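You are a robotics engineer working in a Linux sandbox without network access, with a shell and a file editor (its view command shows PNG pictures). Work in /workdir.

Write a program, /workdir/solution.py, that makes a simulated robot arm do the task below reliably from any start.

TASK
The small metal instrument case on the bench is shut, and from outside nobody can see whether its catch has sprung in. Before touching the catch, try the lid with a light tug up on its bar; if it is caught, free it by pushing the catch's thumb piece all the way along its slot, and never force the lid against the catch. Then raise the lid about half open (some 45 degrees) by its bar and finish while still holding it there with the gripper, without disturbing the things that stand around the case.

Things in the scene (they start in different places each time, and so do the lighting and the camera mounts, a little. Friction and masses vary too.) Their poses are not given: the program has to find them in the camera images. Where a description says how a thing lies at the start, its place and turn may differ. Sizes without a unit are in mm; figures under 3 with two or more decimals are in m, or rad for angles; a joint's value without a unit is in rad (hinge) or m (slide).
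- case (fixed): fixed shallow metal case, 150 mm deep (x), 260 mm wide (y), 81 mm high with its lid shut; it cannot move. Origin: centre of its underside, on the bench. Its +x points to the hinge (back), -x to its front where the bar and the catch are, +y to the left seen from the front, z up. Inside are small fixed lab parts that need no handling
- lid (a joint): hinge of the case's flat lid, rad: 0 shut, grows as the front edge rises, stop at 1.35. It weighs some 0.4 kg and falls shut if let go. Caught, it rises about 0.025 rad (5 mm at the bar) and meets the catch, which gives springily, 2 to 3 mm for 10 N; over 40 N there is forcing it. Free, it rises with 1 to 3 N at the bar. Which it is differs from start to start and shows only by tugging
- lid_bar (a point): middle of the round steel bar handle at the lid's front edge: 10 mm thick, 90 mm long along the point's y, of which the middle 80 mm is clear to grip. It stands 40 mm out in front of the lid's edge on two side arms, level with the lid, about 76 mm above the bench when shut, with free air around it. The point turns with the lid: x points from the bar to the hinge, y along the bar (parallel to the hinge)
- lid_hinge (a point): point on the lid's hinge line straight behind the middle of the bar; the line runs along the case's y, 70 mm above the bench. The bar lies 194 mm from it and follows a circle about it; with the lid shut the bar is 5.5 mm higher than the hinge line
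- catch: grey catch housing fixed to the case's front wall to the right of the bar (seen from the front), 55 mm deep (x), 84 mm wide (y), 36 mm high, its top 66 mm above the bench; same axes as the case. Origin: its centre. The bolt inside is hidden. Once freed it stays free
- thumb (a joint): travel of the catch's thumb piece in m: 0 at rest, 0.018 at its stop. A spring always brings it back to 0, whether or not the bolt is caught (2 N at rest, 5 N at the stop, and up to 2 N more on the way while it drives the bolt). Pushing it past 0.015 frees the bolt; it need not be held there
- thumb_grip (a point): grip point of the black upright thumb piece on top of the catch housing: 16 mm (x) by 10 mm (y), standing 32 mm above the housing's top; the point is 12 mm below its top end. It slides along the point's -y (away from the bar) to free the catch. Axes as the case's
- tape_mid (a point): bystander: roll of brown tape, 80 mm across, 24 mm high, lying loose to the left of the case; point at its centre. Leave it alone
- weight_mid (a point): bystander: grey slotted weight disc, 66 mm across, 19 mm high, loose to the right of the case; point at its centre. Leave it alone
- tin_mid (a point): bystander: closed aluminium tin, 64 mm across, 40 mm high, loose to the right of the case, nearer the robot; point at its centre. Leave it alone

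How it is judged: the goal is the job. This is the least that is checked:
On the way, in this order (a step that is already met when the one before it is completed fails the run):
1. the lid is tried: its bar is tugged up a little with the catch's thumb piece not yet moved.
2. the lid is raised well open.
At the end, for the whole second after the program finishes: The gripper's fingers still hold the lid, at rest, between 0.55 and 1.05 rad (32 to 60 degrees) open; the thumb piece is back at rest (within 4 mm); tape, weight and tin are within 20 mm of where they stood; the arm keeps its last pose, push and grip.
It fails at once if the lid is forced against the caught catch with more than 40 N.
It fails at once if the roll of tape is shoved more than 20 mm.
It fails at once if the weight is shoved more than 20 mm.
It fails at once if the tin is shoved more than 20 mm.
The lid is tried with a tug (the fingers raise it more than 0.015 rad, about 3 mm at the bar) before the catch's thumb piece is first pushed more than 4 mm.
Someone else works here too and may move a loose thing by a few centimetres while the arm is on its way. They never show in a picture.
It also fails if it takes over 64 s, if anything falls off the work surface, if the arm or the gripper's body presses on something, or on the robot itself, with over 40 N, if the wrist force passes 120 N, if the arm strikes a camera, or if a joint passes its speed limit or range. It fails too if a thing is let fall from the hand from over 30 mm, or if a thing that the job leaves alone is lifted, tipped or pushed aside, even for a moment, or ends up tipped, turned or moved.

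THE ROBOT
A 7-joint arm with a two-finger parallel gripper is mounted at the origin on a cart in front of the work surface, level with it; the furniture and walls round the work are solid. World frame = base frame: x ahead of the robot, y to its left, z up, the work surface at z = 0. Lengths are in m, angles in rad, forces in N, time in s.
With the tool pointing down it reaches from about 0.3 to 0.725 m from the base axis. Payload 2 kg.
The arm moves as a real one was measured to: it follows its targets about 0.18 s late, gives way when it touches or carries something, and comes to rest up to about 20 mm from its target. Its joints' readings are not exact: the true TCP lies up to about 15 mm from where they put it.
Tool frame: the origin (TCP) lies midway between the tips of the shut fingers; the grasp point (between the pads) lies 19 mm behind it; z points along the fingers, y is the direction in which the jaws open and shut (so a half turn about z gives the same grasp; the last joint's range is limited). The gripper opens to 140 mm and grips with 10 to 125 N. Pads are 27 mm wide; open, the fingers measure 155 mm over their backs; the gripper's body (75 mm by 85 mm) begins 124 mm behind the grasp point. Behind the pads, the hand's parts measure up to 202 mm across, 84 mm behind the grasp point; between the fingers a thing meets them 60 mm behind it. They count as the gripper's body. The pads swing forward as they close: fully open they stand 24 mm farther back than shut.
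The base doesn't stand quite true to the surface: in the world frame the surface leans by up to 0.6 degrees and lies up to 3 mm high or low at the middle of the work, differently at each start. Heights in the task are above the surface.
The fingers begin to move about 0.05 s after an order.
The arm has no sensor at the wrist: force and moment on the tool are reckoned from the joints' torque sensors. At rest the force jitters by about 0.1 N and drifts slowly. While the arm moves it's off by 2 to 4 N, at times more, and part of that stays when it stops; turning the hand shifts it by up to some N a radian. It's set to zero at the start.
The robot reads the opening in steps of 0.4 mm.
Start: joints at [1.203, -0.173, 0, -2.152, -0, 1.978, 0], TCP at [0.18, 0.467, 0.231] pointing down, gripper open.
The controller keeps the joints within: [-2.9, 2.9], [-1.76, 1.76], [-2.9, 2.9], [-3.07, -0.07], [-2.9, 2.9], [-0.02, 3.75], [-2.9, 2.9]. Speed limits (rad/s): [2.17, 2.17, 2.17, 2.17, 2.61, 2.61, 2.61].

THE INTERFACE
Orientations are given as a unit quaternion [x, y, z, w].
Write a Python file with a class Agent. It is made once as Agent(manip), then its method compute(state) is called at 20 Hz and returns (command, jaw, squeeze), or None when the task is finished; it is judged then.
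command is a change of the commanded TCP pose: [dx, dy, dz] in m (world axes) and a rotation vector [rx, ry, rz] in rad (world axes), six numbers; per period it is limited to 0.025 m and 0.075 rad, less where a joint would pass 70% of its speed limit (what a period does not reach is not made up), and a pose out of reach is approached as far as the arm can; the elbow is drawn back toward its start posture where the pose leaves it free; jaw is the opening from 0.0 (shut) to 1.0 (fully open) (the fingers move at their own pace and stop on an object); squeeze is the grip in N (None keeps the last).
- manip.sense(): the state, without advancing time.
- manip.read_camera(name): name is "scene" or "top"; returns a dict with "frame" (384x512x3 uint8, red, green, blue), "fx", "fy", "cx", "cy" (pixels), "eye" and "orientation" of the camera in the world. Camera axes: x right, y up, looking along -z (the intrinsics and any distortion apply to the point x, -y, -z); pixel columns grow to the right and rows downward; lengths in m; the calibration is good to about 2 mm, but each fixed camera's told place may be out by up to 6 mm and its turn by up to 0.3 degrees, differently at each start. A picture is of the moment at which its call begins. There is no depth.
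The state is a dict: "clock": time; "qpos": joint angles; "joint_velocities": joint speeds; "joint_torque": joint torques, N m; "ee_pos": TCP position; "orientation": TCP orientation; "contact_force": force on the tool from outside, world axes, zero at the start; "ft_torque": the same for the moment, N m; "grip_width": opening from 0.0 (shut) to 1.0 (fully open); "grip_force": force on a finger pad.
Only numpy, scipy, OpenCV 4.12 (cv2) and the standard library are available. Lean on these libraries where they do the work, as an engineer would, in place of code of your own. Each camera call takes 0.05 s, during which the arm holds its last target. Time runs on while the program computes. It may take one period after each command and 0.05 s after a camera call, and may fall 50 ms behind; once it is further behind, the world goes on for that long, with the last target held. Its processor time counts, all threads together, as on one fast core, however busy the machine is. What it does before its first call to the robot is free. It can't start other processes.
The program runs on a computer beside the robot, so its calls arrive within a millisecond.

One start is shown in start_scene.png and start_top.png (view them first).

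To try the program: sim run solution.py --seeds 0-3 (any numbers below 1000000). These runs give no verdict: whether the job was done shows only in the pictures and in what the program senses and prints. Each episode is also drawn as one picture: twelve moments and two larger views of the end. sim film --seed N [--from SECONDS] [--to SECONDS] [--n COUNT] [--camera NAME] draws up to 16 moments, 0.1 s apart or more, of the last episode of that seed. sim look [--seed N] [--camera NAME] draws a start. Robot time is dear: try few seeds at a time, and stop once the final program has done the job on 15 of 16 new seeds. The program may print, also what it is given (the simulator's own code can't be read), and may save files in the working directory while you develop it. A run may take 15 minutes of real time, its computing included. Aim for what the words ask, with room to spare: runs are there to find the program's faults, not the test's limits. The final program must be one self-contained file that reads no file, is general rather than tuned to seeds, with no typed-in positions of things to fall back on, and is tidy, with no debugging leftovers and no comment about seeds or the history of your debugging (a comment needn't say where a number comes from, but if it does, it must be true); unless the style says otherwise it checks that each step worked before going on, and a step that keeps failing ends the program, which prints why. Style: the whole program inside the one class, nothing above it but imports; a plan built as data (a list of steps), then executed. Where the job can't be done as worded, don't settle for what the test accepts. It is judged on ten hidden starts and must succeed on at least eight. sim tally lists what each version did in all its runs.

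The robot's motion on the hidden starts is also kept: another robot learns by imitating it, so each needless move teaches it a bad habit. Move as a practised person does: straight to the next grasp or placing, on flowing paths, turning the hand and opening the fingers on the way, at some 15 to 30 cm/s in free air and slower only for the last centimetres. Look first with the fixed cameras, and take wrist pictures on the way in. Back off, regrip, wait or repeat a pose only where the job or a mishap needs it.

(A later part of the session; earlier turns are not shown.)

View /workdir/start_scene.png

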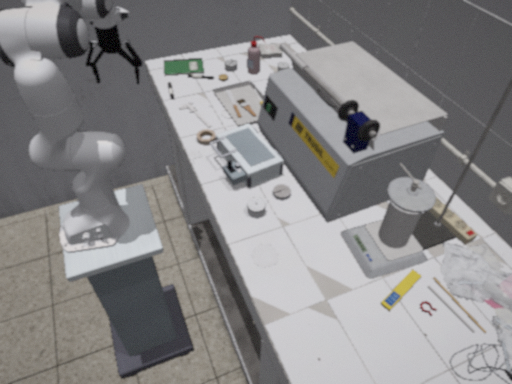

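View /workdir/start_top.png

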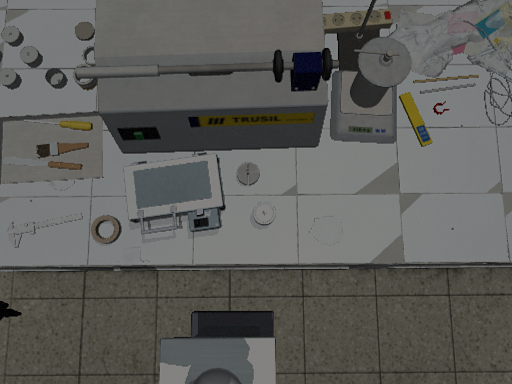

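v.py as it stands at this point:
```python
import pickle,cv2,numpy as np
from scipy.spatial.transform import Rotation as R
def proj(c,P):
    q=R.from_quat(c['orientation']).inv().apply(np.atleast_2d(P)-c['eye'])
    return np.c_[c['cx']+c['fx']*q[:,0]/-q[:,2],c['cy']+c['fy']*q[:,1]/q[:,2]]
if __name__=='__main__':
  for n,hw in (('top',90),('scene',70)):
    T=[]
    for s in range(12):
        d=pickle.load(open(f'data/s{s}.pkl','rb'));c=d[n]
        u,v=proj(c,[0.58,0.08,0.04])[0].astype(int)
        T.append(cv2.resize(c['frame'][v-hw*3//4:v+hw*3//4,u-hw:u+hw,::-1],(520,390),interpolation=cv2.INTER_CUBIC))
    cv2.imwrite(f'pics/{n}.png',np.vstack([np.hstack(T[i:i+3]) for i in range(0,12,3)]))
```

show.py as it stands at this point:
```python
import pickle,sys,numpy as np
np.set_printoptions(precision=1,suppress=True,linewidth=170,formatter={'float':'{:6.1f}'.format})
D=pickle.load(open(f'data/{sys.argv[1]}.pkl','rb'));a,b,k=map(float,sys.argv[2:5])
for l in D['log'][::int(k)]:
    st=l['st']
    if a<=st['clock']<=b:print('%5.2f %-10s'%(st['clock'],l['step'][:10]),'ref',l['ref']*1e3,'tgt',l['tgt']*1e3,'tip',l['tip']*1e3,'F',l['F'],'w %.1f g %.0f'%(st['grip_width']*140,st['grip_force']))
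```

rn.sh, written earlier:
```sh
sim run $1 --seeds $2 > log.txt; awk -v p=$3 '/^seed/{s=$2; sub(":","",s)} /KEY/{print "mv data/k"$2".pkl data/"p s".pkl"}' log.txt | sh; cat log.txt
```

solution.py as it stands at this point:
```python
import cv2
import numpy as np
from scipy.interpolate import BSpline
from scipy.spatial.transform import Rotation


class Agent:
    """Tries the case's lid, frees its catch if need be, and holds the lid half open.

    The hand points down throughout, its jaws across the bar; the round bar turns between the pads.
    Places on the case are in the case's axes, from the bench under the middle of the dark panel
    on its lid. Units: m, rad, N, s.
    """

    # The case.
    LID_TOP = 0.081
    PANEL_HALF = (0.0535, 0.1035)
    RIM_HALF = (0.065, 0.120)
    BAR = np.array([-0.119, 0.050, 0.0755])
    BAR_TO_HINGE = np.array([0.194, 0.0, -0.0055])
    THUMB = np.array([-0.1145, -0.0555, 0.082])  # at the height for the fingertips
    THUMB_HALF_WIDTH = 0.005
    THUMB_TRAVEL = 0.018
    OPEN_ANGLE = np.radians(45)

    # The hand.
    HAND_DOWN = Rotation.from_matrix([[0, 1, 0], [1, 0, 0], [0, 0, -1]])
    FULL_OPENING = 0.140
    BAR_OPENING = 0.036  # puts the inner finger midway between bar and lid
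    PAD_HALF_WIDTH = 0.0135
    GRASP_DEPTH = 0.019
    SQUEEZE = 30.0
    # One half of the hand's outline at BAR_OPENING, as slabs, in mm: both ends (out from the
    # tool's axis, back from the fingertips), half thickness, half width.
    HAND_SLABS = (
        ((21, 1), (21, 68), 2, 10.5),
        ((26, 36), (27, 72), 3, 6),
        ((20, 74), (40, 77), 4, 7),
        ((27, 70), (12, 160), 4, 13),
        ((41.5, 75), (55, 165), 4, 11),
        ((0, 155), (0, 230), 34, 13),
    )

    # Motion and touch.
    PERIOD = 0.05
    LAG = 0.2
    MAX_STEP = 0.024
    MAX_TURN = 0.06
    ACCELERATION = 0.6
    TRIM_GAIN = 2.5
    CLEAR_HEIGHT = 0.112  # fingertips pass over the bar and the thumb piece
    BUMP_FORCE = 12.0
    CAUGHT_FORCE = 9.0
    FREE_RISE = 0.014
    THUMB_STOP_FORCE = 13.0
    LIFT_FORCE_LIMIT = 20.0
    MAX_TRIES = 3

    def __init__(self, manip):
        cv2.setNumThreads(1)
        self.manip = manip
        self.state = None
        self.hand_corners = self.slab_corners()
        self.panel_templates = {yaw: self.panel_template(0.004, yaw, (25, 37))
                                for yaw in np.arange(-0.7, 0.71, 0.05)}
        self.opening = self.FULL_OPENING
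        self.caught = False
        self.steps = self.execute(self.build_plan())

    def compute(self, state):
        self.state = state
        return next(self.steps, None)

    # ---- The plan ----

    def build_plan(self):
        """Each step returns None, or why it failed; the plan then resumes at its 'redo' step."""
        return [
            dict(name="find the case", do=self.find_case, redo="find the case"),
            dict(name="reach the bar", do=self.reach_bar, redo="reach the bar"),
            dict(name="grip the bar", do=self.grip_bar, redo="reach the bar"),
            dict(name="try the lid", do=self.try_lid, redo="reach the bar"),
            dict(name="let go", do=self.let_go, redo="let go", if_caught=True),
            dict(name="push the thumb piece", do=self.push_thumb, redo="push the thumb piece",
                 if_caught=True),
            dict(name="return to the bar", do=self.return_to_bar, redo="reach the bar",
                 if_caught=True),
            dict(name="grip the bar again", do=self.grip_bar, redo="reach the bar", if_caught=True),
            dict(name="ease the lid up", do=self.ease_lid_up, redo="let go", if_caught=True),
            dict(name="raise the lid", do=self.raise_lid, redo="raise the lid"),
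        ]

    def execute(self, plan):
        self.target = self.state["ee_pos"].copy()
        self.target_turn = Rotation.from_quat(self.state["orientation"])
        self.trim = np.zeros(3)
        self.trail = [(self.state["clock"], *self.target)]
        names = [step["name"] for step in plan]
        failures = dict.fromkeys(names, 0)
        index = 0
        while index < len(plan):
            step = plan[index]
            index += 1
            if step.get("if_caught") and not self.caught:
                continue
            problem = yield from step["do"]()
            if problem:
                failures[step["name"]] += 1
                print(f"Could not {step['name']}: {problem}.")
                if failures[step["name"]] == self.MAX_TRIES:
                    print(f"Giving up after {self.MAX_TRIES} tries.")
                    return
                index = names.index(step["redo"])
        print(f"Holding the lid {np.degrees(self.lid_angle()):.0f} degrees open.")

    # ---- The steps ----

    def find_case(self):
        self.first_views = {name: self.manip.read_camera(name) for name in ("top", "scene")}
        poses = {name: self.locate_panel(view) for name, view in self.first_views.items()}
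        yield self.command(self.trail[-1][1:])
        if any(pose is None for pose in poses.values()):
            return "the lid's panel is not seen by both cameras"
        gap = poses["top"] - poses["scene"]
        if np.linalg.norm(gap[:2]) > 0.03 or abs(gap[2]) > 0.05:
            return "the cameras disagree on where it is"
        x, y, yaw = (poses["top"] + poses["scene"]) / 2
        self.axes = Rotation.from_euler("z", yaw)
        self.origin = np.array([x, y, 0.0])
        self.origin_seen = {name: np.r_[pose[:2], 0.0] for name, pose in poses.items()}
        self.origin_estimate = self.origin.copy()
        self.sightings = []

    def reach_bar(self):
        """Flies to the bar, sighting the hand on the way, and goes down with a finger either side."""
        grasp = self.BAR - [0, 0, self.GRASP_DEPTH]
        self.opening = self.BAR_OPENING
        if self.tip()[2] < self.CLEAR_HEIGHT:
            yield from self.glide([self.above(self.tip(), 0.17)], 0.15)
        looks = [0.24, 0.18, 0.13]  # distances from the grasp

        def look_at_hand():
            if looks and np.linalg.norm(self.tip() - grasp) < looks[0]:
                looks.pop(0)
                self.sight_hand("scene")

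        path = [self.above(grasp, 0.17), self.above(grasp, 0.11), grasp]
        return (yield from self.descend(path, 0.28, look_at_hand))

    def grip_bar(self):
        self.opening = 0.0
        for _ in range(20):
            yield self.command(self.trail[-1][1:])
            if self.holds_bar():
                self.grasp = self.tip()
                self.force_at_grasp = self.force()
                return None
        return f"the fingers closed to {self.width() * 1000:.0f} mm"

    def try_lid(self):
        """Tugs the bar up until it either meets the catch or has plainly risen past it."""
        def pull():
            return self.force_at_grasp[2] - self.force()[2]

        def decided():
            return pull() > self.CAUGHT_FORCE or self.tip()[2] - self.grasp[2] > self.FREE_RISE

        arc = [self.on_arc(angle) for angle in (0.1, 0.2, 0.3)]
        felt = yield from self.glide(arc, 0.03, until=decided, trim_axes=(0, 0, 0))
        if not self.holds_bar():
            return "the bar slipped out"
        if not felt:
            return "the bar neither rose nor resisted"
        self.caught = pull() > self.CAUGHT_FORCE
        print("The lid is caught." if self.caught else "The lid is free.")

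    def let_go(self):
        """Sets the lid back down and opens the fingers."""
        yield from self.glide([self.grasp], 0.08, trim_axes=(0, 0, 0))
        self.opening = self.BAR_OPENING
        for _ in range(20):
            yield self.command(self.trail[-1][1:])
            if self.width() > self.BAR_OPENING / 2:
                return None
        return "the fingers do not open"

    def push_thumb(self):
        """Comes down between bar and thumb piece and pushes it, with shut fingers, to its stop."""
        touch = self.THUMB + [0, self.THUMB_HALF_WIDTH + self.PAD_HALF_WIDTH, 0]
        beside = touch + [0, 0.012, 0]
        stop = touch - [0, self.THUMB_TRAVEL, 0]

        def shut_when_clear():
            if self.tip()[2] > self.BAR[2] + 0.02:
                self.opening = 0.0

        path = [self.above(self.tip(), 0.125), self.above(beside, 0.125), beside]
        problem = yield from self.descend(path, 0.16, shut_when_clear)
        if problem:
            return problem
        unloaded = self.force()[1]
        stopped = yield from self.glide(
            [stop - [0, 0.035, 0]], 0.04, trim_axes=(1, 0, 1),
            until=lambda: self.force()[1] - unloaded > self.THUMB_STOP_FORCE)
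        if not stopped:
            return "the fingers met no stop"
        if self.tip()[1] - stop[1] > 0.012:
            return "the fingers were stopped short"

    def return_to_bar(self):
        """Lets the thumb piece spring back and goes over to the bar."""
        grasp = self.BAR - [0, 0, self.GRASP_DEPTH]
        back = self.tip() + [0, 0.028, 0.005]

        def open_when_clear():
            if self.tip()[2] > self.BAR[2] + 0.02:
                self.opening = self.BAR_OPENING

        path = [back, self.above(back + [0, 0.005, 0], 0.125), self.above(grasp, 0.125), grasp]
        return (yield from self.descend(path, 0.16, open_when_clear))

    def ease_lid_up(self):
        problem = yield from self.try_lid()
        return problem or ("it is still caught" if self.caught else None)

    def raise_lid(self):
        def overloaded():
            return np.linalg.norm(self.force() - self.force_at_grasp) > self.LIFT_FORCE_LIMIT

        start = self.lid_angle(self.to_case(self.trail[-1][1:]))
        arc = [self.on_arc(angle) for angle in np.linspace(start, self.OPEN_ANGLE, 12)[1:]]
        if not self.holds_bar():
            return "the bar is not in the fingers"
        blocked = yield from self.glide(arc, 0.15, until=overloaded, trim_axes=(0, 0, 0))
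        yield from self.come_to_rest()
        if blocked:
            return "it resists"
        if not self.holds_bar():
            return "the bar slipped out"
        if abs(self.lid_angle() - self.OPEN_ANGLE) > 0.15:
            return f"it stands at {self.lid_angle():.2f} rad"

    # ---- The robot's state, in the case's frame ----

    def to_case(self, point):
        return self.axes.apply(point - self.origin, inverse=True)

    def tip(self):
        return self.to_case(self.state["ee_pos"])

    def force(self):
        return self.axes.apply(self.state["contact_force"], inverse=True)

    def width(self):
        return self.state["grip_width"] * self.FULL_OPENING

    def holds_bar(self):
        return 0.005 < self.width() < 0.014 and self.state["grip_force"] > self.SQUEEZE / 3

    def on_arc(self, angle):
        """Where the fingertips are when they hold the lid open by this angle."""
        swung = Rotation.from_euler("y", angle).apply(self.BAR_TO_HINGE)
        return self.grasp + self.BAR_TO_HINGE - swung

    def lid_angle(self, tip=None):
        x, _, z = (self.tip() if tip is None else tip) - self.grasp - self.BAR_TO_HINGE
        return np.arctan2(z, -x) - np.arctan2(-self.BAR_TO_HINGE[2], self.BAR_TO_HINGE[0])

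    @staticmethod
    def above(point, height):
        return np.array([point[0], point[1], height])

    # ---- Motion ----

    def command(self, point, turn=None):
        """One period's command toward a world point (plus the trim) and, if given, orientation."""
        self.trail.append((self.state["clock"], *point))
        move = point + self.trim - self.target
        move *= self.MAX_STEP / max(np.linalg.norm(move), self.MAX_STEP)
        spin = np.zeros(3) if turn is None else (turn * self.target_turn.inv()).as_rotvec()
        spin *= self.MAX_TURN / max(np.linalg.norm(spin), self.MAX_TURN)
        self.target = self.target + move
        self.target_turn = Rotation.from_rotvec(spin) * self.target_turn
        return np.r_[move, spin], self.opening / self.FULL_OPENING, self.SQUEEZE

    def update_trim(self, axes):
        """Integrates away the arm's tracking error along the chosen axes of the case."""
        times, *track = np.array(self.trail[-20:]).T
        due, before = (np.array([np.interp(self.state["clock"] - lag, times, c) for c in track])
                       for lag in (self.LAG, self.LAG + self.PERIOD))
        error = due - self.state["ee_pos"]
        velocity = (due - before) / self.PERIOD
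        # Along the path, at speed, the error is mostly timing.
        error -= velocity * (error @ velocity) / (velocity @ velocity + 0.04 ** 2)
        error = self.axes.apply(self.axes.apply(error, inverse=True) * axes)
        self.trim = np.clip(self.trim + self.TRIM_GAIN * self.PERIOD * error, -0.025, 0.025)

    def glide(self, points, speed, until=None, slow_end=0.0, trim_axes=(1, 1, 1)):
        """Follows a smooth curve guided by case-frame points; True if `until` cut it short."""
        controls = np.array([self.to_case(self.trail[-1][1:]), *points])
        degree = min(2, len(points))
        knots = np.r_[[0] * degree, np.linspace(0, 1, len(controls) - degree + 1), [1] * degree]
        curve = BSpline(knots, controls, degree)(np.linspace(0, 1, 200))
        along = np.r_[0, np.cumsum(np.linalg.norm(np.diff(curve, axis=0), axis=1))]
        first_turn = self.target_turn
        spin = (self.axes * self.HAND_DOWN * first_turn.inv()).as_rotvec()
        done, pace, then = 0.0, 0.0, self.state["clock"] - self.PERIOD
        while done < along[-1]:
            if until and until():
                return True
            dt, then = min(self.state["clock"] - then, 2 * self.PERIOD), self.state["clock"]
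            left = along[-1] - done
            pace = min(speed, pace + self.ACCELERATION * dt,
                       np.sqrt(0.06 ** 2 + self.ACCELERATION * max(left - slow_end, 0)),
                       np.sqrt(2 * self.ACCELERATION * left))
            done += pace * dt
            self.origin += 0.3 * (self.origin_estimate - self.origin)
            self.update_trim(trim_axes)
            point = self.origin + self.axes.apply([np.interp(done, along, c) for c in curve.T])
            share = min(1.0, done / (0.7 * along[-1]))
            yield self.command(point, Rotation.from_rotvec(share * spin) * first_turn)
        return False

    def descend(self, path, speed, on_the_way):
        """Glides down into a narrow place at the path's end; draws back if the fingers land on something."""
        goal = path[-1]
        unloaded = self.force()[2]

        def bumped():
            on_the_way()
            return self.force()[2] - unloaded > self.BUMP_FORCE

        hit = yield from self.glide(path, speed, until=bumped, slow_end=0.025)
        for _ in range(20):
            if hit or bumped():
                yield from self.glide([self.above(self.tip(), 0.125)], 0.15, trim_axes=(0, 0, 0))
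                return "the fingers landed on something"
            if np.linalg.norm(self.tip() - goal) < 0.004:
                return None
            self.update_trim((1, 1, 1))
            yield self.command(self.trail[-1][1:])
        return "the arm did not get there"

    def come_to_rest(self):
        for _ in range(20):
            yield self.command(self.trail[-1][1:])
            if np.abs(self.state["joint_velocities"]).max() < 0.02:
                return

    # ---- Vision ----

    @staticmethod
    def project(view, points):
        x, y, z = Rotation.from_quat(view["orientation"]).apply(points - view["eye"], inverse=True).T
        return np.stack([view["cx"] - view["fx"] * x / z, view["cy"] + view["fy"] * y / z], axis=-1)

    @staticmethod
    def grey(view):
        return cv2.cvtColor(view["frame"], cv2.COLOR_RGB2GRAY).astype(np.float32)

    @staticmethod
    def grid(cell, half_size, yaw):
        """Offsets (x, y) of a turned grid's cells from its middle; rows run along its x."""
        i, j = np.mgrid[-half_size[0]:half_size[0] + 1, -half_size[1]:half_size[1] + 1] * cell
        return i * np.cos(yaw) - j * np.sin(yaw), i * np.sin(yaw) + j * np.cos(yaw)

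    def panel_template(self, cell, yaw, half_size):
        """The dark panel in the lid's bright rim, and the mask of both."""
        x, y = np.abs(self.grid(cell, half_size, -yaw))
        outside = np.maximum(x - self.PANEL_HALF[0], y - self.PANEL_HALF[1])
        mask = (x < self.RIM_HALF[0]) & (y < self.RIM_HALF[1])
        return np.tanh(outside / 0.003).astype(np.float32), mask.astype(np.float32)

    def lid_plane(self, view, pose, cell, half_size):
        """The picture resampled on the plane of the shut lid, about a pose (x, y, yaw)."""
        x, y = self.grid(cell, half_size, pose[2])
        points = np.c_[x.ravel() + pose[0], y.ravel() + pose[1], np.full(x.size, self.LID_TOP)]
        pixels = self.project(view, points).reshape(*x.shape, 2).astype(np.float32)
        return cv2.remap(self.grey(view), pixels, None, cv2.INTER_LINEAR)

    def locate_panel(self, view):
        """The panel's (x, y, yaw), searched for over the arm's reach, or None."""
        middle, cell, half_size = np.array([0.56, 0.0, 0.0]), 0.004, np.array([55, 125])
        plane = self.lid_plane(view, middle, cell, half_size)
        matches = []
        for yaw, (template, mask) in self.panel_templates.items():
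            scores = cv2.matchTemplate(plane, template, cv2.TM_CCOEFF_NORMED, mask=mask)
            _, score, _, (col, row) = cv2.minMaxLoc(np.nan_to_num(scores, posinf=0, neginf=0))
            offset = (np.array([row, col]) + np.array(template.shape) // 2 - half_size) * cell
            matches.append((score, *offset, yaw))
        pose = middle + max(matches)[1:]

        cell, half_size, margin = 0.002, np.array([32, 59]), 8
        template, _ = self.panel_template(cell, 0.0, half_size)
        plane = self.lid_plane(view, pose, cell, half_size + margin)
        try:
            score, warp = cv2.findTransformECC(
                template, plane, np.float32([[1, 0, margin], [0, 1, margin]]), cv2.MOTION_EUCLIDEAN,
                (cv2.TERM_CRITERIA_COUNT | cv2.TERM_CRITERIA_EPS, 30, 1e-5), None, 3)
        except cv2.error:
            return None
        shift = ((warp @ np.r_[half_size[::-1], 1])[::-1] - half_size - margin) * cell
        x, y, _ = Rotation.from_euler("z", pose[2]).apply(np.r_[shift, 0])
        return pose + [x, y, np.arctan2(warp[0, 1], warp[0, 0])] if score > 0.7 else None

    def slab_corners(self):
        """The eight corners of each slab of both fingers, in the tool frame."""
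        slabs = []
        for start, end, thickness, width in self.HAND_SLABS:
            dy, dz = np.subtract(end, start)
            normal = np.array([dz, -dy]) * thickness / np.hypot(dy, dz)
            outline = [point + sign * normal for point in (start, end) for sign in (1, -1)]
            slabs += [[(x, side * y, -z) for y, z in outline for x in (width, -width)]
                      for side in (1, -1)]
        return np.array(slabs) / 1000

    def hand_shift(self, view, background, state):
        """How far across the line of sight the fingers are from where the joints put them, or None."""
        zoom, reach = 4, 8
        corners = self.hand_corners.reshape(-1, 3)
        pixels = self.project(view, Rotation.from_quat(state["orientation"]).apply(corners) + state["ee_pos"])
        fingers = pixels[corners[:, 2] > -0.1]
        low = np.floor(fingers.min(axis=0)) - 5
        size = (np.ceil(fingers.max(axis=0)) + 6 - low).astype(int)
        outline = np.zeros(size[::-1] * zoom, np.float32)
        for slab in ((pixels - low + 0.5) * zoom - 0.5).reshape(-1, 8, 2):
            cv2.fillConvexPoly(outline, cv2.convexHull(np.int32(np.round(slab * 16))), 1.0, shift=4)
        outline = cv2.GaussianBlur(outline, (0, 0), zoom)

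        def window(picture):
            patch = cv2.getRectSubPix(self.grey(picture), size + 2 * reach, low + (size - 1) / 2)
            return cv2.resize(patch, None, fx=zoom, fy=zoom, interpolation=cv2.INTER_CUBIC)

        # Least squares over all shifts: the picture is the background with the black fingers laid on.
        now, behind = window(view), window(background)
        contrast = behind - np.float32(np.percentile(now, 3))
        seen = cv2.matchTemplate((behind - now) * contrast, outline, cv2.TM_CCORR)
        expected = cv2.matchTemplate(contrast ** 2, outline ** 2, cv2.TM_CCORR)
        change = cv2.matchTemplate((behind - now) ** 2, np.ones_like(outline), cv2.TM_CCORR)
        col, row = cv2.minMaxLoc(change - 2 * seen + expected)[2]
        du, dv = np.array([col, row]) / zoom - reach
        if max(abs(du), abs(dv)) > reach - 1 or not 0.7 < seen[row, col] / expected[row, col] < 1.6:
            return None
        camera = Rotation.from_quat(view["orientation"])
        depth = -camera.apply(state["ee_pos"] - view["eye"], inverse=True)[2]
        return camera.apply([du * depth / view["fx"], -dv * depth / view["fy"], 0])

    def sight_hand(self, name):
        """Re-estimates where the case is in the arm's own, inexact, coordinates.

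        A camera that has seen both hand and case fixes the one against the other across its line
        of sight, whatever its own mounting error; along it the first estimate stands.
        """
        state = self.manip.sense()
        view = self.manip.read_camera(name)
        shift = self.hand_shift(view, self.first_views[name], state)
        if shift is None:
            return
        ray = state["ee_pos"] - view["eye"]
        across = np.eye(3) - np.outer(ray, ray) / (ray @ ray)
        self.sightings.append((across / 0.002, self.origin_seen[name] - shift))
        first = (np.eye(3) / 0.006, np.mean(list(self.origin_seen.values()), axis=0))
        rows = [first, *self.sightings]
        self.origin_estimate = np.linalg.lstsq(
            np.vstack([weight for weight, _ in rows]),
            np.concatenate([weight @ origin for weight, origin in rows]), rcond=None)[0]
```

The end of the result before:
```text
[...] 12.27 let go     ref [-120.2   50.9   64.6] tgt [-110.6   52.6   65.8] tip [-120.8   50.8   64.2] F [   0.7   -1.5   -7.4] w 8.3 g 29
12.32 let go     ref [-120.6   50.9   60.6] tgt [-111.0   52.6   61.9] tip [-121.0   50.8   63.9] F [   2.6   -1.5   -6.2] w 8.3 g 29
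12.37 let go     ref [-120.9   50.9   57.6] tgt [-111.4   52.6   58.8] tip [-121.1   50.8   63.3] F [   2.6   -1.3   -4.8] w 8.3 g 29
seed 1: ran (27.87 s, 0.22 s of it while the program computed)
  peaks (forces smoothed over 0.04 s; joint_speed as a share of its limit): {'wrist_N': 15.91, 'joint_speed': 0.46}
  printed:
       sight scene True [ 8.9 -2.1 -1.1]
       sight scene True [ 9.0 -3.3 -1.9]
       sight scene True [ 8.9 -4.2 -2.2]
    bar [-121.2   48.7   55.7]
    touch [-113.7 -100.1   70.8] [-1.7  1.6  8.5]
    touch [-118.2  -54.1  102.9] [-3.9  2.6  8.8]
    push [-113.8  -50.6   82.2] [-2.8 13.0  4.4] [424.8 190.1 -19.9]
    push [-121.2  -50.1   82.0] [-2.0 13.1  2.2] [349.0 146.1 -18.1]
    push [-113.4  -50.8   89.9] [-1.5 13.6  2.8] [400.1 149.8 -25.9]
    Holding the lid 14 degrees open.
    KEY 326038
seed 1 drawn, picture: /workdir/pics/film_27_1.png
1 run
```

```bash
cd /workdir; python - <<'E'
import pickle,cv2,numpy as np
from v import proj
np.set_printoptions(precision=1,suppress=True,linewidth=170,formatter={'float':'{:6.1f}'.format})
D=pickle.load(open('data/p1.pkl','rb'));C=D['axes']
T=[]
for n,st,c in [D['pics'][1]]+D['pics'][-3:]:
    u,v=proj(c,D['seen']['scene']+C.apply([-.1145,-.055,.09]))[0]
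    T.append(cv2.resize(cv2.getRectSubPix(c['frame'],(56,70),(round(u),round(v)-8))[...,::-1],None,fx=8,fy=8,interpolation=cv2.INTER_CUBIC))
cv2.imwrite('pics/a.png',np.hstack(T))
for f,step in(('p1','push114_90'),('r3','push the thumb piece')):
  D=pickle.load(open(f'data/{f}.pkl','rb'));C=D['axes']
  for l in [l for l in D['log'] if l['step']==step and l['tgt'][1]<-.028 and l['tip'][2]<.093][:48]:
    print('%.2f'%l['st']['clock'],l['tgt']*1e3,l['tip']*1e3,l['F'],C.inv().apply(l['st']['ft_torque'])*100,'%.2f'%l['st']['grip_force'])
  print()
E
```

View /workdir/pics/a.png

```text
23.37 [-106.4  -28.0   90.9] [-117.5  -24.3   90.1] [   2.2    1.5    0.8] [   2.9  -13.3  -13.7] 0.00
23.42 [-106.1  -28.1   90.9] [-117.4  -24.4   89.8] [   2.5    1.6    0.8] [   0.5  -13.9  -16.3] 0.00
23.47 [-105.7  -28.2   91.0] [-117.2  -24.4   89.6] [   2.4    1.9    1.0] [   2.6  -14.0  -15.9] 0.00
23.52 [-105.4  -28.3   91.0] [-117.1  -24.4   89.7] [   2.5    1.8    0.8] [   2.3  -13.5  -14.7] 0.00
23.57 [-105.1  -28.3   91.1] [-117.0  -24.5   89.7] [   2.2    2.1    0.7] [   1.8  -12.5  -15.0] 0.00
23.62 [-104.8  -28.4   91.1] [-116.9  -24.5   89.7] [   2.4    2.0    0.8] [   1.7  -12.0  -14.6] 0.00
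23.67 [-104.5  -29.9   91.1] [-116.8  -24.5   89.8] [   2.3    1.9    0.7] [   0.8  -12.2  -16.0] 0.00
23.72 [-104.2  -31.9   91.1] [-116.5  -24.5   89.9] [   2.3    1.9    0.7] [   1.5  -11.3  -15.6] 0.00
23.77 [-104.0  -33.9   91.1] [-116.3  -24.6   90.1] [   2.3    1.9    0.5] [  -0.9  -10.6  -13.9] 0.00
23.82 [-103.8  -35.9   91.1] [-116.0  -24.7   90.2] [   2.3    1.8    0.8] [  -0.1  -12.0  -17.2] 0.00
23.87 [-103.7  -37.9   91.1] [-115.6  -24.9   90.3] [   2.3    1.9    0.4] [  -0.1  -12.1  -16.3] 0.00
23.92 [-103.6  -39.9   91.0] [-115.1  -25.4   90.4] [   2.3    2.0    0.0] [  -1.4  -10.5  -14.9] 0.00
23.97 [-103.6  -41.9   91.0] [-114.8  -26.3   90.4] [   2.7    2.6    0.0] [  -1.6  -10.9  -16.0] 0.00
24.02 [-103.6  -43.9   90.9] [-114.4  -27.7   90.5] [   2.0    2.6   -0.4] [  -2.8   -9.6  -10.6] 0.00
24.07 [-103.6  -45.9   90.8] [-114.2  -29.3   90.4] [   1.7    1.9   -0.7] [  -8.7   -6.7   -7.4] 0.00
24.12 [-103.7  -47.9   90.8] [-113.9  -31.1   90.4] [   2.1    1.9   -0.6] [  -8.4   -8.5  -11.9] 0.00
24.17 [-103.8  -49.9   90.8] [-113.7  -32.9   90.3] [   1.2    2.7    0.7] [   3.9   -9.9   -4.4] 0.00
24.22 [-103.9  -51.9   90.7] [-113.6  -34.7   90.2] [   1.8    2.7   -0.1] [  -1.7   -9.0   -7.9] 0.00
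24.27 [-104.1  -53.9   90.7] [-113.5  -36.5   90.1] [   1.1    2.6    0.7] [   4.7  -10.0   -4.1] 0.00
24.32 [-104.2  -55.9   90.7] [-113.4  -38.3   90.0] [   1.2    2.3    0.2] [   0.9   -9.7   -5.4] 0.00
24.37 [-104.3  -57.9   90.7] [-113.4  -40.1   89.9] [   1.5    3.1   -0.2] [  -2.5   -8.1   -2.9] 0.00
24.42 [-104.5  -59.9   90.8] [-113.3  -42.0   89.8] [   1.3    3.2   -0.1] [  -2.0   -8.3   -3.9] 0.00
24.47 [-104.6  -61.9   90.8] [-113.3  -43.5   89.8] [   0.5    4.7    0.4] [  72.2    5.6   -6.5] 1.12
24.52 [-104.8  -63.9   90.8] [-113.3  -44.6   89.8] [   1.1    5.3    0.5] [  72.5   13.1  -10.3] 1.18
24.57 [-104.9  -65.9   90.8] [-113.4  -45.5   89.8] [   1.4    5.2    0.3] [  78.8    5.1  -11.3] 1.23
24.62 [-105.1  -67.9   90.9] [-113.4  -46.4   89.8] [   1.9    5.3   -0.1] [  83.8   -8.7  -13.3] 1.29
24.67 [-105.2  -69.9   90.9] [-113.4  -47.4   89.8] [   2.2    5.6    0.2] [  89.2   -9.5  -15.4] 1.37
24.72 [-105.3  -71.9   90.9] [-113.4  -48.6   89.8] [   1.8    6.6    0.9] [ 118.1   -5.7  -10.0] 1.94
24.77 [-105.5  -73.9   90.9] [-113.4  -49.6   89.8] [   1.4    9.6    1.9] [ 249.7   11.0  -18.2] 3.89
24.82 [-105.6  -75.9   91.0] [-113.4  -49.7   89.8] [   0.7   10.1    2.1] [ 237.0   28.9  -16.5] 3.51
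24.87 [-105.8  -77.9   91.0] [-113.3  -49.7   89.8] [   0.7   10.0    2.4] [ 249.2   28.4  -17.7] 3.73
24.92 [-105.9  -79.9   91.0] [-113.4  -49.8   89.8] [   0.9   11.0    2.3] [ 273.6   25.8  -19.8] 4.09
24.97 [-106.0  -81.9   91.0] [-113.4  -50.0   89.8] [   1.1   11.7    1.9] [ 295.2   24.9  -20.5] 4.44
25.02 [-106.2  -83.9   91.1] [-113.4  -50.2   89.8] [   1.3   12.1    2.1] [ 319.4   23.9  -22.7] 4.77
25.07 [-106.3  -85.9   91.1] [-113.4  -50.3   89.9] [   1.1   12.7    2.2] [ 343.3   30.2  -23.6] 5.15
25.12 [-106.4  -87.9   91.1] [-113.4  -50.5   89.9] [   1.0   13.6    2.7] [ 372.1   37.6  -25.6] 5.56
25.17 [-106.6  -89.9   91.1] [-113.4  -50.7   89.9] [   0.9   14.4    3.3] [ 399.3   42.4  -27.9] 5.94
25.22 [-106.6  -88.4   91.1] [-113.4  -50.8   89.9] [   0.8   15.5    3.5] [ 424.7   46.7  -25.9] 6.31
25.32 [-106.6  -79.4   91.1] [-113.4  -51.1   90.0] [   0.6   16.7    4.1] [ 467.8   60.1  -26.4] 6.99
25.37 [-106.6  -74.4   91.1] [-113.4  -51.2   90.0] [   0.2   16.6    3.9] [ 465.8   68.1  -26.4] 7.02
25.42 [-106.6  -69.4   91.1] [-113.4  -51.1   90.0] [  -0.2   15.9    4.0] [ 444.9   73.1  -25.3] 6.71
25.47 [-106.6  -64.4   91.1] [-113.3  -50.9   90.0] [  -0.2   14.4    3.8] [ 391.7   79.4  -24.6] 5.92
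25.52 [-106.6  -59.4   91.1] [-113.3  -50.4   90.0] [  -0.8   11.8    3.3] [ 300.4   99.3  -21.0] 4.59
25.57 [-106.6  -54.4   91.1] [-113.3  -50.0   90.0] [  -1.1    9.4    3.0] [ 225.6  113.7  -20.3] 3.53
25.62 [-106.6  -49.4   91.1] [-113.2  -49.5   90.0] [  -0.7    7.1    1.6] [ 158.4   99.1  -19.6] 2.52
25.67 [-106.6  -44.4   91.1] [-113.0  -48.9   89.9] [   0.6    5.1    0.9] [  96.7   66.3  -20.0] 1.60
25.72 [-106.6  -39.4   91.1] [-112.9  -48.1   89.9] [   1.1    4.6    0.6] [  77.8   59.7  -23.7] 1.38
25.77 [-106.6  -34.4   91.1] [-112.7  -46.7   89.8] [   0.9    3.8    0.9] [  68.6   53.1  -20.1] 1.24

5.85 [-103.5  -28.2   82.5] [-117.2  -26.1   81.2] [   0.5   -0.8   -1.4] [ -13.9   -7.5   -1.8] 0.00
5.90 [-103.3  -30.2   82.5] [-116.4  -25.9   81.4] [   0.2   -0.5   -1.8] [ -13.2   -6.4   -0.9] 0.00
5.95 [-103.1  -32.2   82.6] [-115.6  -25.9   81.7] [   0.2   -0.5   -2.0] [ -13.1   -5.8   -0.6] 0.00
6.00 [-103.1  -34.2   82.6] [-114.9  -26.4   81.8] [  -0.1    0.2   -1.9] [  -6.9   -5.7   -1.1] 0.00
6.05 [-103.1  -36.2   82.6] [-114.4  -27.4   81.9] [   0.0    0.9   -1.6] [  -0.9   -4.8    0.2] 0.00
6.10 [-103.2  -38.2   82.6] [-113.9  -29.0   81.9] [   0.3    1.0   -1.6] [  -1.3   -7.3   -1.0] 0.00
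6.15 [-103.3  -40.2   82.6] [-113.5  -31.0   81.9] [   0.2    1.5   -1.1] [   4.2   -6.4    0.7] 0.00
6.20 [-103.4  -42.2   82.7] [-113.3  -33.2   81.9] [   0.3    0.7   -0.9] [  -0.9   -7.0   -0.2] 0.00
6.25 [-103.6  -44.2   82.7] [-113.2  -35.6   81.8] [  -0.1    0.2   -0.3] [  -1.5   -6.2   -0.4] 0.00
6.30 [-103.8  -46.2   82.7] [-113.2  -37.4   81.8] [   0.1    1.5    0.3] [  64.0    4.7   -5.9] 1.09
6.35 [-103.9  -48.2   82.7] [-113.2  -38.3   81.8] [  -0.2    2.7   -0.2] [  71.0    9.0   -3.8] 1.14
6.40 [-104.1  -50.2   82.8] [-113.2  -38.9   81.8] [  -0.3    2.9    0.0] [  77.7   11.9   -3.8] 1.19
6.45 [-104.2  -52.2   82.8] [-113.2  -39.6   81.9] [  -0.7    3.1    0.3] [  82.2   12.7   -3.6] 1.24
6.50 [-104.4  -54.2   82.8] [-113.2  -40.5   81.9] [  -0.4    3.6    0.1] [  89.8   12.3   -3.7] 1.32
6.55 [-104.6  -56.2   82.8] [-113.3  -41.6   81.9] [  -0.6    3.8   -0.0] [  98.5   10.3   -4.1] 1.40
6.60 [-104.7  -58.2   82.8] [-113.3  -42.9   81.9] [  -0.2    4.3    0.3] [ 106.3    3.7   -4.6] 1.50
6.65 [-104.9  -60.2   82.8] [-113.3  -44.4   81.9] [   0.0    4.7    0.4] [ 116.2   -2.4   -3.2] 1.61
6.70 [-105.0  -62.2   82.8] [-113.4  -45.9   81.9] [  -0.0    4.5    0.2] [ 120.0   -9.6   -3.1] 1.72
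6.75 [-105.1  -64.2   82.8] [-113.4  -47.4   81.9] [   0.3    4.8   -0.4] [ 127.6  -20.0   -3.0] 1.83
6.80 [-105.3  -66.2   82.9] [-113.5  -49.0   81.9] [  -0.0    4.6   -1.1] [ 132.7  -28.4   -1.7] 1.93
6.85 [-105.4  -68.2   82.9] [-113.5  -50.5   82.0] [  -0.3    4.9   -1.6] [ 137.2  -35.7    0.5] 2.04
6.90 [-105.5  -70.2   82.9] [-113.6  -51.9   82.0] [   0.2    5.2   -1.8] [ 147.3  -41.1    0.1] 2.19
6.95 [-105.6  -72.2   82.9] [-113.6  -53.1   82.0] [  -0.2    5.6   -2.0] [ 161.8  -40.0    1.5] 2.43
7.00 [-105.7  -74.2   82.9] [-113.6  -54.3   82.0] [  -0.1    5.5   -1.3] [ 169.1  -41.1    1.2] 2.51
7.05 [-105.8  -76.2   82.9] [-113.6  -55.2   82.0] [  -0.0    8.0   -1.2] [ 282.8  -43.0   -3.7] 4.53
7.10 [-106.0  -78.2   82.9] [-113.7  -55.1   82.0] [  -0.7    7.1   -1.0] [ 240.1  -27.8   -1.7] 3.71
7.15 [-106.1  -80.2   82.9] [-113.6  -55.2   82.1] [  -0.5    7.6   -1.0] [ 254.0  -21.3   -3.6] 3.89
7.20 [-106.2  -82.2   82.9] [-113.6  -55.2   82.0] [  -0.7    8.4   -0.7] [ 280.0  -14.7   -5.1] 4.26
7.25 [-106.3  -84.2   82.8] [-113.6  -55.3   82.1] [  -0.6    8.9   -0.6] [ 303.8   -9.1   -7.3] 4.63
7.30 [-106.4  -86.2   82.8] [-113.6  -55.4   82.1] [  -1.2    9.8   -0.6] [ 328.9    1.3   -6.4] 5.02
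7.35 [-106.5  -88.2   82.8] [-113.6  -55.4   82.1] [  -1.6   10.5   -0.5] [ 352.8    8.4   -7.0] 5.40
7.40 [-106.6  -89.7   82.8] [-113.6  -55.5   82.1] [  -1.7   11.3   -0.3] [ 379.5   17.5   -7.5] 5.79
7.45 [-106.7  -90.5   84.0] [-113.6  -55.5   82.2] [  -2.3   12.2   -0.1] [ 403.8   28.5   -6.1] 6.17
7.50 [-106.8  -90.6   86.3] [-113.6  -55.6   82.2] [  -2.3   12.6   -0.0] [ 424.5   37.2   -7.9] 6.54
7.55 [-106.8  -89.8   89.7] [-113.5  -55.7   82.2] [  -2.5   13.2   -0.2] [ 443.0   45.9   -8.6] 6.82
7.60 [-106.9  -88.6   94.3] [-113.5  -55.7   82.2] [  -2.7   13.2    0.2] [ 452.0   52.4  -10.1] 6.97
7.65 [-106.9  -87.3  100.7] [-113.5  -55.7   82.3] [  -2.7   13.1   -0.1] [ 450.7   55.9  -10.6] 6.96
7.70 [-106.9  -84.8  108.1] [-113.4  -55.6   82.3] [  -3.0   12.9   -1.2] [ 440.0   64.4  -10.8] 6.76
7.75 [-106.9  -81.9  115.6] [-113.5  -55.5   82.4] [  -2.3   11.7   -4.3] [ 389.6   38.4   -8.2] 5.92
7.80 [-106.9  -78.4  123.0] [-113.5  -55.5   82.6] [  -0.7   10.8   -9.3] [ 367.7  -22.1   -7.7] 5.55
7.85 [-106.9  -74.4  129.8] [-113.5  -55.4   83.3] [  -1.2    9.0   -8.5] [ 299.8   -8.3   -6.7] 4.56
7.90 [-107.1  -69.4  135.4] [-113.4  -55.4   85.2] [  -1.7    6.5   -7.8] [ 222.5    7.8   -5.3] 3.52
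7.95 [-107.4  -64.1  137.8] [-112.9  -55.5   89.2] [  -1.0    5.0   -6.6] [ 169.1    7.7   -7.7] 2.71
9.45 [-106.3  -29.8   80.1] [-116.4  -25.5   80.9] [  -1.8   -0.1   -1.2] [  -9.0    5.3    7.1] 0.00
9.50 [-106.0  -31.8   80.3] [-116.3  -25.5   80.0] [  -1.3   -0.4   -0.8] [ -11.2    2.3    5.2] 0.00
9.55 [-105.8  -33.8   80.6] [-116.2  -25.6   79.4] [  -1.3   -0.0   -0.7] [  -9.1    0.5    5.2] 0.00
9.60 [-105.6  -35.8   81.0] [-116.1  -25.8   79.0] [  -1.4    0.2   -0.8] [  -5.8    1.0    4.5] 0.00
9.65 [-105.4  -37.8   81.4] [-116.1  -26.3   78.9] [  -1.0    0.2   -1.4] [  -6.0   -0.4    5.1] 0.00
```

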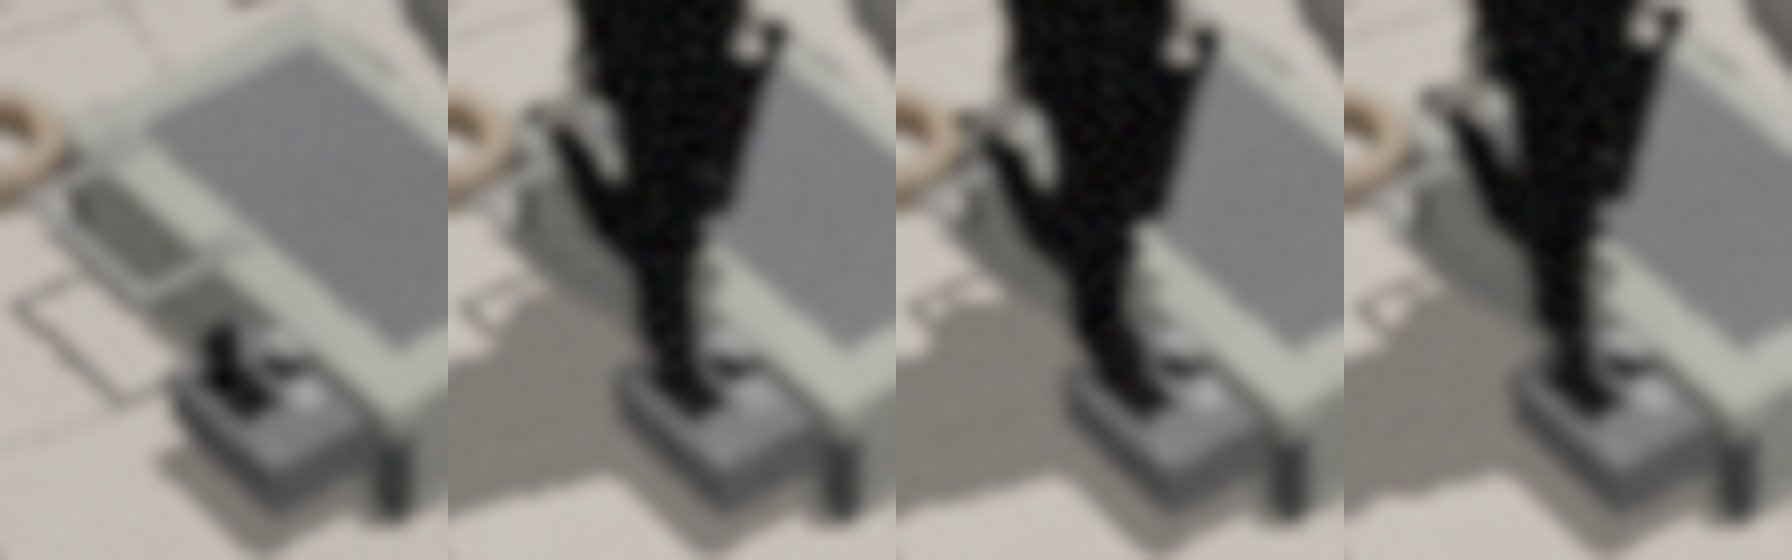

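```bash
cd /workdir; python - <<'E'
s=open('solution.py').read()
s=s.replace("""        self.opening = 0.0
        for _ in range(20):
            yield self.command(self.trail[-1][1:])
            if self.holds_bar():
                self.grasp = self.tip()
                self.force_at_grasp = self.force()
""","""        self.opening = 0.0
        self.force_at_grasp = self.force()
        for _ in range(20):
            yield self.command(self.trail[-1][1:])
            if self.holds_bar():
                self.grasp = self.tip()
""")
s=s.replace("self.glide(arc, 0.03,","self.glide(arc, 0.05,").replace("(0.1, 0.2, 0.3)","(0.1, 0.2, 0.35)")
s=s.replace("""        error = self.axes.apply(self.axes""","""        if velocity[2] > 0.01:  # the joints' friction pulls the other way on the way up
            return
        error = self.axes.apply(self.axes""").replace("TRIM_GAIN = 2.5","TRIM_GAIN = 1.8")
s=s.replace("THUMB_STOP_FORCE = 13.0","THUMB_STOP_FORCE = 28.0").replace("[stop - [0, 0.035, 0]], 0.04","[stop - [0, 0.085, 0]], 0.05")
s=s.replace("path = [back, self.above","path = [self.tip(), back, self.above")
open('solution.py','w').write(s)
E
cat solution.py devtail.py > dev.py; sh rn.sh dev.py 1 r; python show.py r1 4.5 12 2
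```

```text
seed 1: ran (18.37 s, 0.22 s of it while the program computed)
  peaks (forces smoothed over 0.04 s; joint_speed as a share of its limit): {'wrist_N': 30.34, 'joint_speed': 0.45}
  printed:
     0.37 find the case          [-282.2  459.5  229.6] F [ 0.1 -0.0 -0.0] w 140.2 trim [0.0 0.0 0.0]
       sight scene True [ 8.9 -2.1 -1.1]
       sight scene True [ 9.0 -3.3 -1.9]
       sight scene True [ 8.9 -4.2 -2.2]
     3.27 reach the bar          [-117.9   48.7   58.6] F [1.8 1.8 0.1] w 36.0 trim [ 5.5  1.6 -1.3]
     3.47 grip the bar           [-121.2   48.6   55.9] F [-0.4  2.4  0.2] w 8.3 trim [ 5.5  1.6 -1.3]
    The lid is caught.
     4.17 try the lid            [-120.6   48.6   62.8] F [ 0.8  3.0 -9.1] w 8.3 trim [ 5.5  1.6 -1.3]
     4.77 let go                 [-121.0   48.5   58.1] F [ 1.4  2.8 -0.1] w 18.2 trim [ 5.5  1.6 -1.3]
     8.72 push the thumb piece   [-117.4  -62.4   82.2] F [-5.8 28.5  6.0] w 0.0 trim [20.2  4.0  1.6]
    Could not push the thumb piece: the fingers met no stop.
    12.87 push the thumb piece   [-116.6  -62.5   83.7] F [-2.8 29.7  8.8] w -0.0 trim [ 9.3 -0.2 -2.3]
    Could not push the thumb piece: the fingers met no stop.
    17.07 push the thumb piece   [-118.3  -62.3   81.3] F [-6.2 28.8  5.4] w -0.0 trim [16.8  1.7  3.0]
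    Could not push the thumb piece: the fingers met no stop.
    Giving up after 3 tries.
    KEY 326038
seed 1 drawn, picture: /workdir/pics/film_28_1.png
1 run
 4.52 let go     ref [-120.4   48.6   62.0] tgt [-114.7   48.8   60.7] tip [-120.9   48.6   62.8] F [   4.1    2.5   -9.4] w 8.3 g 29
 4.62 let go     ref [-121.2   48.6   55.9] tgt [-115.4   48.8   54.6] tip [-121.0   48.6   61.4] F [   1.9    2.3   -4.6] w 8.3 g 30
 4.72 let go     ref [-121.2   48.6   55.9] tgt [-115.4   48.8   54.6] tip [-121.1   48.6   59.4] F [   1.3    2.8   -2.1] w 8.3 g 30
 4.82 push the t ref [-121.2   48.5   60.4] tgt [-115.4   48.8   59.0] tip [-120.8   48.2   57.1] F [   1.9    2.4    0.1] w 30.5 g 0
 4.92 push the t ref [-121.1   48.1   70.9] tgt [-115.5   48.5   69.5] tip [-120.8   47.5   56.1] F [   1.7    1.8    0.4] w 36.0 g 0
 5.02 push the t ref [-120.9   46.2   86.3] tgt [-115.3   46.7   84.8] tip [-120.7   47.2   56.2] F [   1.8    1.6    0.5] w 36.0 g 0
 5.12 push the t ref [-120.5   42.1  101.7] tgt [-114.8   42.5  100.3] tip [-118.9   47.3   58.6] F [   1.6    2.3   -0.1] w 36.0 g 0
 5.22 push the t ref [-119.7   34.1  115.4] tgt [-114.1   34.5  114.0] tip [-115.5   47.2   66.6] F [   2.5    3.0   -0.7] w 36.0 g 0
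 5.32 push the t ref [-118.5   20.8  123.8] tgt [-112.9   21.2  122.4] tip [-113.5   45.6   80.3] F [   2.3    3.3   -0.1] w 36.0 g 0
 5.42 push the t ref [-117.1    4.9  124.6] tgt [-111.5    5.4  123.2] tip [-111.6   40.6   96.4] F [   2.0    1.9    0.4] w 36.0 g 0
 5.52 push the t ref [-115.9   -8.7  120.2] tgt [-110.3   -8.3  118.8] tip [-109.7   30.8  110.5] F [   2.2    2.7    0.9] w 26.1 g 0
 5.62 push the t ref [-115.2  -17.1  112.7] tgt [-110.4  -16.8  111.9] tip [-108.3   16.8  118.0] F [   0.3    2.6    1.2] w 2.0 g 0
 5.72 push the t ref [-114.9  -21.0  105.6] tgt [-111.6  -21.3  105.9] tip [-109.2    1.6  118.3] F [   1.4    1.2    0.6] w 0.0 g 0
 5.82 push the t ref [-114.7  -22.9  100.0] tgt [-112.2  -23.8  100.6] tip [-112.2  -10.5  115.2] F [   1.8    0.4    0.4] w 0.0 g 0
 5.92 push the t ref [-114.6  -24.1   94.1] tgt [-112.1  -25.4   94.7] tip [-115.7  -17.6  110.3] F [   1.2    2.0    0.8] w 0.0 g 0
 6.02 push the t ref [-114.5  -24.8   88.1] tgt [-111.6  -26.2   88.5] tip [-118.1  -21.2  104.9] F [   0.8    2.2    0.0] w 0.0 g 0
 6.12 push the t ref [-114.5  -25.0   82.1] tgt [-110.9  -26.4   82.2] tip [-118.0  -23.5   99.4] F [   1.3    1.8    0.4] w 0.0 g 0
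 6.22 push the t ref [-114.5  -25.0   82.0] tgt [-110.4  -26.3   81.8] tip [-117.2  -25.1   93.4] F [   0.6    2.2    0.6] w 0.0 g 0
 6.32 push the t ref [-114.5  -25.0   82.0] tgt [-110.0  -26.1   81.5] tip [-116.8  -26.2   87.3] F [   0.3    2.9   -0.3] w 0.0 g 0
 6.42 push the t ref [-114.5  -29.0   82.0] tgt [-109.6  -30.1   81.1] tip [-116.7  -26.6   83.1] F [   0.5    2.4   -0.0] w 0.0 g 0
 6.52 push the t ref [-114.5  -34.0   82.0] tgt [-109.2  -35.1   81.2] tip [-116.7  -26.7   81.2] F [   1.4    2.2    0.0] w 0.0 g 0
 6.62 push the t ref [-114.5  -39.0   82.0] tgt [-108.8  -40.1   81.4] tip [-116.8  -28.5   80.8] F [   2.1    2.8   -0.0] w 0.0 g 0
 6.72 push the t ref [-114.5  -44.0   82.0] tgt [-108.3  -45.1   81.6] tip [-117.3  -32.5   80.8] F [   1.8    2.9    0.1] w 0.0 g 0
 6.82 push the t ref [-114.5  -49.0   82.0] tgt [-107.7  -50.1   81.8] tip [-118.1  -37.9   80.9] F [   2.6    3.0    0.0] w 0.0 g 0
 6.92 push the t ref [-114.5  -54.0   82.0] tgt [-106.9  -55.1   82.0] tip [-118.9  -43.1   81.0] F [   3.4    3.9   -1.1] w -0.0 g 1
 7.02 push the t ref [-114.5  -59.0   82.0] tgt [-106.1  -60.1   82.2] tip [-118.9  -45.1   81.0] F [   3.3    4.5    0.3] w -0.0 g 1
 7.12 push the t ref [-114.5  -64.0   82.0] tgt [-105.4  -65.1   82.4] tip [-118.8  -47.1   81.0] F [   1.1    5.2    1.2] w -0.0 g 2
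 7.22 push the t ref [-114.5  -69.0   82.0] tgt [-104.6  -70.1   82.5] tip [-118.6  -48.9   81.1] F [  -0.7    7.8    2.7] w -0.0 g 3
 7.32 push the t ref [-114.5  -74.0   82.0] tgt [-103.9  -75.1   82.7] tip [-118.6  -49.1   81.2] F [  -1.6    9.0    3.3] w -0.0 g 4
 7.42 push the t ref [-114.5  -79.0   82.0] tgt [-103.2  -80.1   82.8] tip [-118.5  -49.5   81.2] F [  -3.2   10.7    4.0] w -0.0 g 5
 7.52 push the t ref [-114.5  -84.0   82.0] tgt [-102.4  -85.1   83.0] tip [-118.5  -49.8   81.3] F [  -3.4   12.6    4.1] w -0.0 g 5
 7.62 push the t ref [-114.5  -89.0   82.0] tgt [-101.7  -90.1   83.1] tip [-118.6  -50.2   81.3] F [  -3.3   14.6    3.6] w -0.0 g 6
 7.72 push the t ref [-114.5  -94.0   82.0] tgt [-101.0  -95.1   83.2] tip [-118.6  -50.5   81.5] F [  -3.0   15.7    4.4] w -0.0 g 7
 7.82 push the t ref [-114.5  -99.0   82.0] tgt [-100.2 -100.1   83.3] tip [-118.7  -50.9   81.5] F [  -3.1   17.1    4.9] w -0.0 g 8
 7.92 push the t ref [-114.5 -104.0   82.0] tgt [ -99.5 -105.1   83.4] tip [-118.8  -51.2   81.5] F [  -3.6   18.5    4.6] w -0.0 g 9
 8.02 push the t ref [-114.5 -109.0   82.0] tgt [ -98.7 -110.1   83.4] tip [-118.8  -51.6   81.6] F [  -3.1   19.6    5.3] w -0.0 g 9
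 8.12 push the t ref [-114.5 -114.0   82.0] tgt [ -97.9 -115.1   83.5] tip [-118.9  -52.3   81.7] F [  -3.9   21.3    5.9] w -0.0 g 10
 8.22 push the t ref [-114.5 -119.0   82.0] tgt [ -97.1 -120.1   83.5] tip [-119.0  -53.0   81.7] F [  -3.6   23.3    5.5] w -0.0 g 11
 8.32 push the t ref [-114.5 -124.0   82.0] tgt [ -96.3 -125.1   83.6] tip [-119.1  -53.5   81.8] F [  -4.5   24.3    5.9] w -0.0 g 12
 8.42 push the t ref [-114.5 -129.0   82.0] tgt [ -95.4 -130.1   83.6] tip [-119.1  -54.1   81.8] F [  -4.8   26.1    6.1] w -0.0 g 12
 8.52 push the t ref [-114.5 -134.0   82.0] tgt [ -94.7 -135.1   83.6] tip [-118.3  -57.8   82.0] F [  -3.6   13.5    0.2] w -0.0 g 3
 8.62 push the t ref [-114.5 -139.0   82.0] tgt [ -94.2 -140.1   83.6] tip [-117.4  -62.3   82.1] F [  -5.2   28.4    6.4] w 0.0 g 14
 8.72 push the t ref [-114.5 -138.7   82.7] tgt [ -93.7 -142.3   84.3] tip [-117.4  -62.4   82.2] F [  -5.8   28.5    6.0] w 0.0 g 14
 8.82 push the t ref [-114.8 -132.1   86.3] tgt [ -93.4 -141.1   87.8] tip [-117.5  -62.4   82.3] F [  -6.0   29.4    6.4] w 0.0 g 14
 8.92 push the t ref [-115.2 -120.2   92.8] tgt [ -93.5 -134.8   94.2] tip [-117.6  -62.4   82.3] F [  -5.9   29.7    4.8] w 0.0 g 14
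 9.02 push the t ref [-115.7 -106.1  100.2] tgt [ -94.0 -120.6  101.7] tip [-117.7  -62.3   82.4] F [  -5.0   27.9    1.3] w 0.0 g 13
 9.12 push the t ref [-116.0  -91.8  107.4] tgt [ -94.4 -106.3  108.8] tip [-117.7  -61.7   82.4] F [  -5.6   21.6   -0.5] w 0.0 g 10
 9.22 push the t ref [-116.3  -77.3  114.2] tgt [ -94.7  -91.8  115.6] tip [-117.7  -61.4   82.5] F [  -5.2   17.3   -2.7] w 0.0 g 8
 9.32 push the t ref [-116.5  -62.5  120.3] tgt [ -94.8  -77.1  121.8] tip [-117.5  -61.0   82.9] F [  -2.9   12.9   -6.0] w 0.0 g 5
 9.42 push the t ref [-116.2  -47.2  124.7] tgt [ -94.5  -61.7  126.2] tip [-113.2  -61.1   87.6] F [  -0.9    6.8   -4.7] w 0.0 g 3
 9.52 push the t ref [-115.2  -34.3  121.3] tgt [ -93.6  -48.8  122.7] tip [-104.9  -59.6   97.5] F [   1.0    4.9   -1.8] w 0.0 g 2
 9.62 push the t ref [-114.8  -28.8  112.1] tgt [ -93.1  -43.4  113.6] tip [ -96.7  -56.4  108.9] F [   2.6    1.7    1.3] w 0.0 g 0
 9.72 push the t ref [-114.6  -26.9  104.9] tgt [ -97.2  -40.4  108.2] tip [ -91.8  -49.9  116.3] F [   2.2    2.2    1.8] w 0.0 g 0
 9.82 push the t ref [-114.6  -25.9   99.0] tgt [-101.4  -37.5  103.1] tip [ -91.4  -43.0  116.1] F [   1.4    2.0    1.4] w 0.0 g 0
 9.92 push the t ref [-114.5  -25.4   93.0] tgt [-105.0  -35.1   97.2] tip [ -96.2  -38.3  111.2] F [   1.1    2.1    0.1] w 0.0 g 0
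10.02 push the t ref [-114.5  -25.1   87.0] tgt [-107.6  -33.1   91.0] tip [-101.2  -35.9  104.8] F [   1.7    1.5   -0.2] w 0.0 g 0
10.12 push the t ref [-114.5  -25.0   82.0] tgt [-109.4  -31.4   85.8] tip [-105.5  -34.5   98.1] F [   2.1    1.3    0.4] w 0.0 g 0
10.22 push the t ref [-114.5  -25.0   82.0] tgt [-110.5  -29.9   85.6] tip [-109.2  -33.0   91.9] F [   3.2    0.3   -0.5] w 0.0 g 0
10.32 push the t ref [-114.5  -25.0   82.0] tgt [-111.1  -28.7   85.2] tip [-112.2  -31.3   86.9] F [   2.2    1.1   -0.0] w 0.0 g 0
10.42 push the t ref [-114.5  -25.0   82.0] tgt [-111.2  -27.8   84.7] tip [-114.2  -29.6   84.1] F [   2.5    1.0    0.1] w 0.0 g 0
10.52 push the t ref [-114.5  -26.5   82.0] tgt [-111.2  -29.0   84.5] tip [-114.8  -28.2   83.1] F [   3.0    1.4    1.0] w 0.0 g 0
10.62 push the t ref [-114.5  -31.5   82.0] tgt [-111.1  -34.0   84.4] tip [-114.7  -27.3   82.8] F [   3.3    1.6    0.5] w 0.0 g 0
10.72 push the t ref [-114.5  -36.5   82.0] tgt [-111.1  -39.0   84.2] tip [-114.5  -27.2   82.8] F [   2.8    1.2    0.3] w 0.0 g 0
10.82 push the t ref [-114.5  -41.5   82.0] tgt [-111.1  -44.0   84.1] tip [-114.3  -27.7   82.9] F [   3.3    1.6    0.4] w 0.0 g 0
10.92 push the t ref [-114.5  -46.5   82.0] tgt [-111.2  -49.0   83.9] tip [-114.4  -30.1   82.9] F [   3.3    2.3   -0.3] w 0.0 g 0
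11.02 push the t ref [-114.5  -51.5   82.0] tgt [-111.1  -54.0   83.7] tip [-115.0  -34.6   83.0] F [   3.4    2.6   -0.3] w 0.0 g 0
11.12 push the t ref [-114.5  -56.5   82.0] tgt [-110.9  -59.0   83.5] tip [-115.8  -39.8   83.1] F [   2.7    2.6   -1.2] w 0.0 g 0
11.22 push the t ref [-114.5  -61.5   82.0] tgt [-110.6  -64.0   83.3] tip [-116.2  -44.3   83.2] F [   2.9    3.4   -1.2] w 0.0 g 1
11.32 push the t ref [-114.5  -66.5   82.0] tgt [-110.3  -69.0   83.1] tip [-116.2  -46.7   83.1] F [   3.0    3.9   -0.7] w 0.0 g 1
11.42 push the t ref [-114.5  -71.5   82.0] tgt [-110.0  -74.0   82.9] tip [-116.2  -49.2   83.1] F [   3.4    4.6   -0.0] w 0.0 g 2
11.52 push the t ref [-114.5  -76.5   82.0] tgt [-109.6  -79.0   82.7] tip [-116.4  -52.5   83.1] F [   4.0    4.7    0.2] w 0.0 g 2
11.62 push the t ref [-114.5  -81.5   82.0] tgt [-109.3  -84.0   82.5] tip [-116.4  -56.3   83.1] F [   3.2    5.8   -0.4] w 0.0 g 2
11.72 push the t ref [-114.5  -86.5   82.0] tgt [-109.0  -89.0   82.3] tip [-116.3  -60.4   83.1] F [   2.0    6.1    0.6] w 0.0 g 2
11.82 push the t ref [-114.5  -91.5   82.0] tgt [-108.7  -94.0   82.1] tip [-116.1  -61.1   83.1] F [  -0.6   11.1    3.1] w -0.0 g 5
11.92 push the t ref [-114.5  -96.5   82.0] tgt [-108.4  -99.0   81.9] tip [-116.1  -61.2   83.1] F [  -0.7   12.5    3.8] w -0.0 g 6
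```

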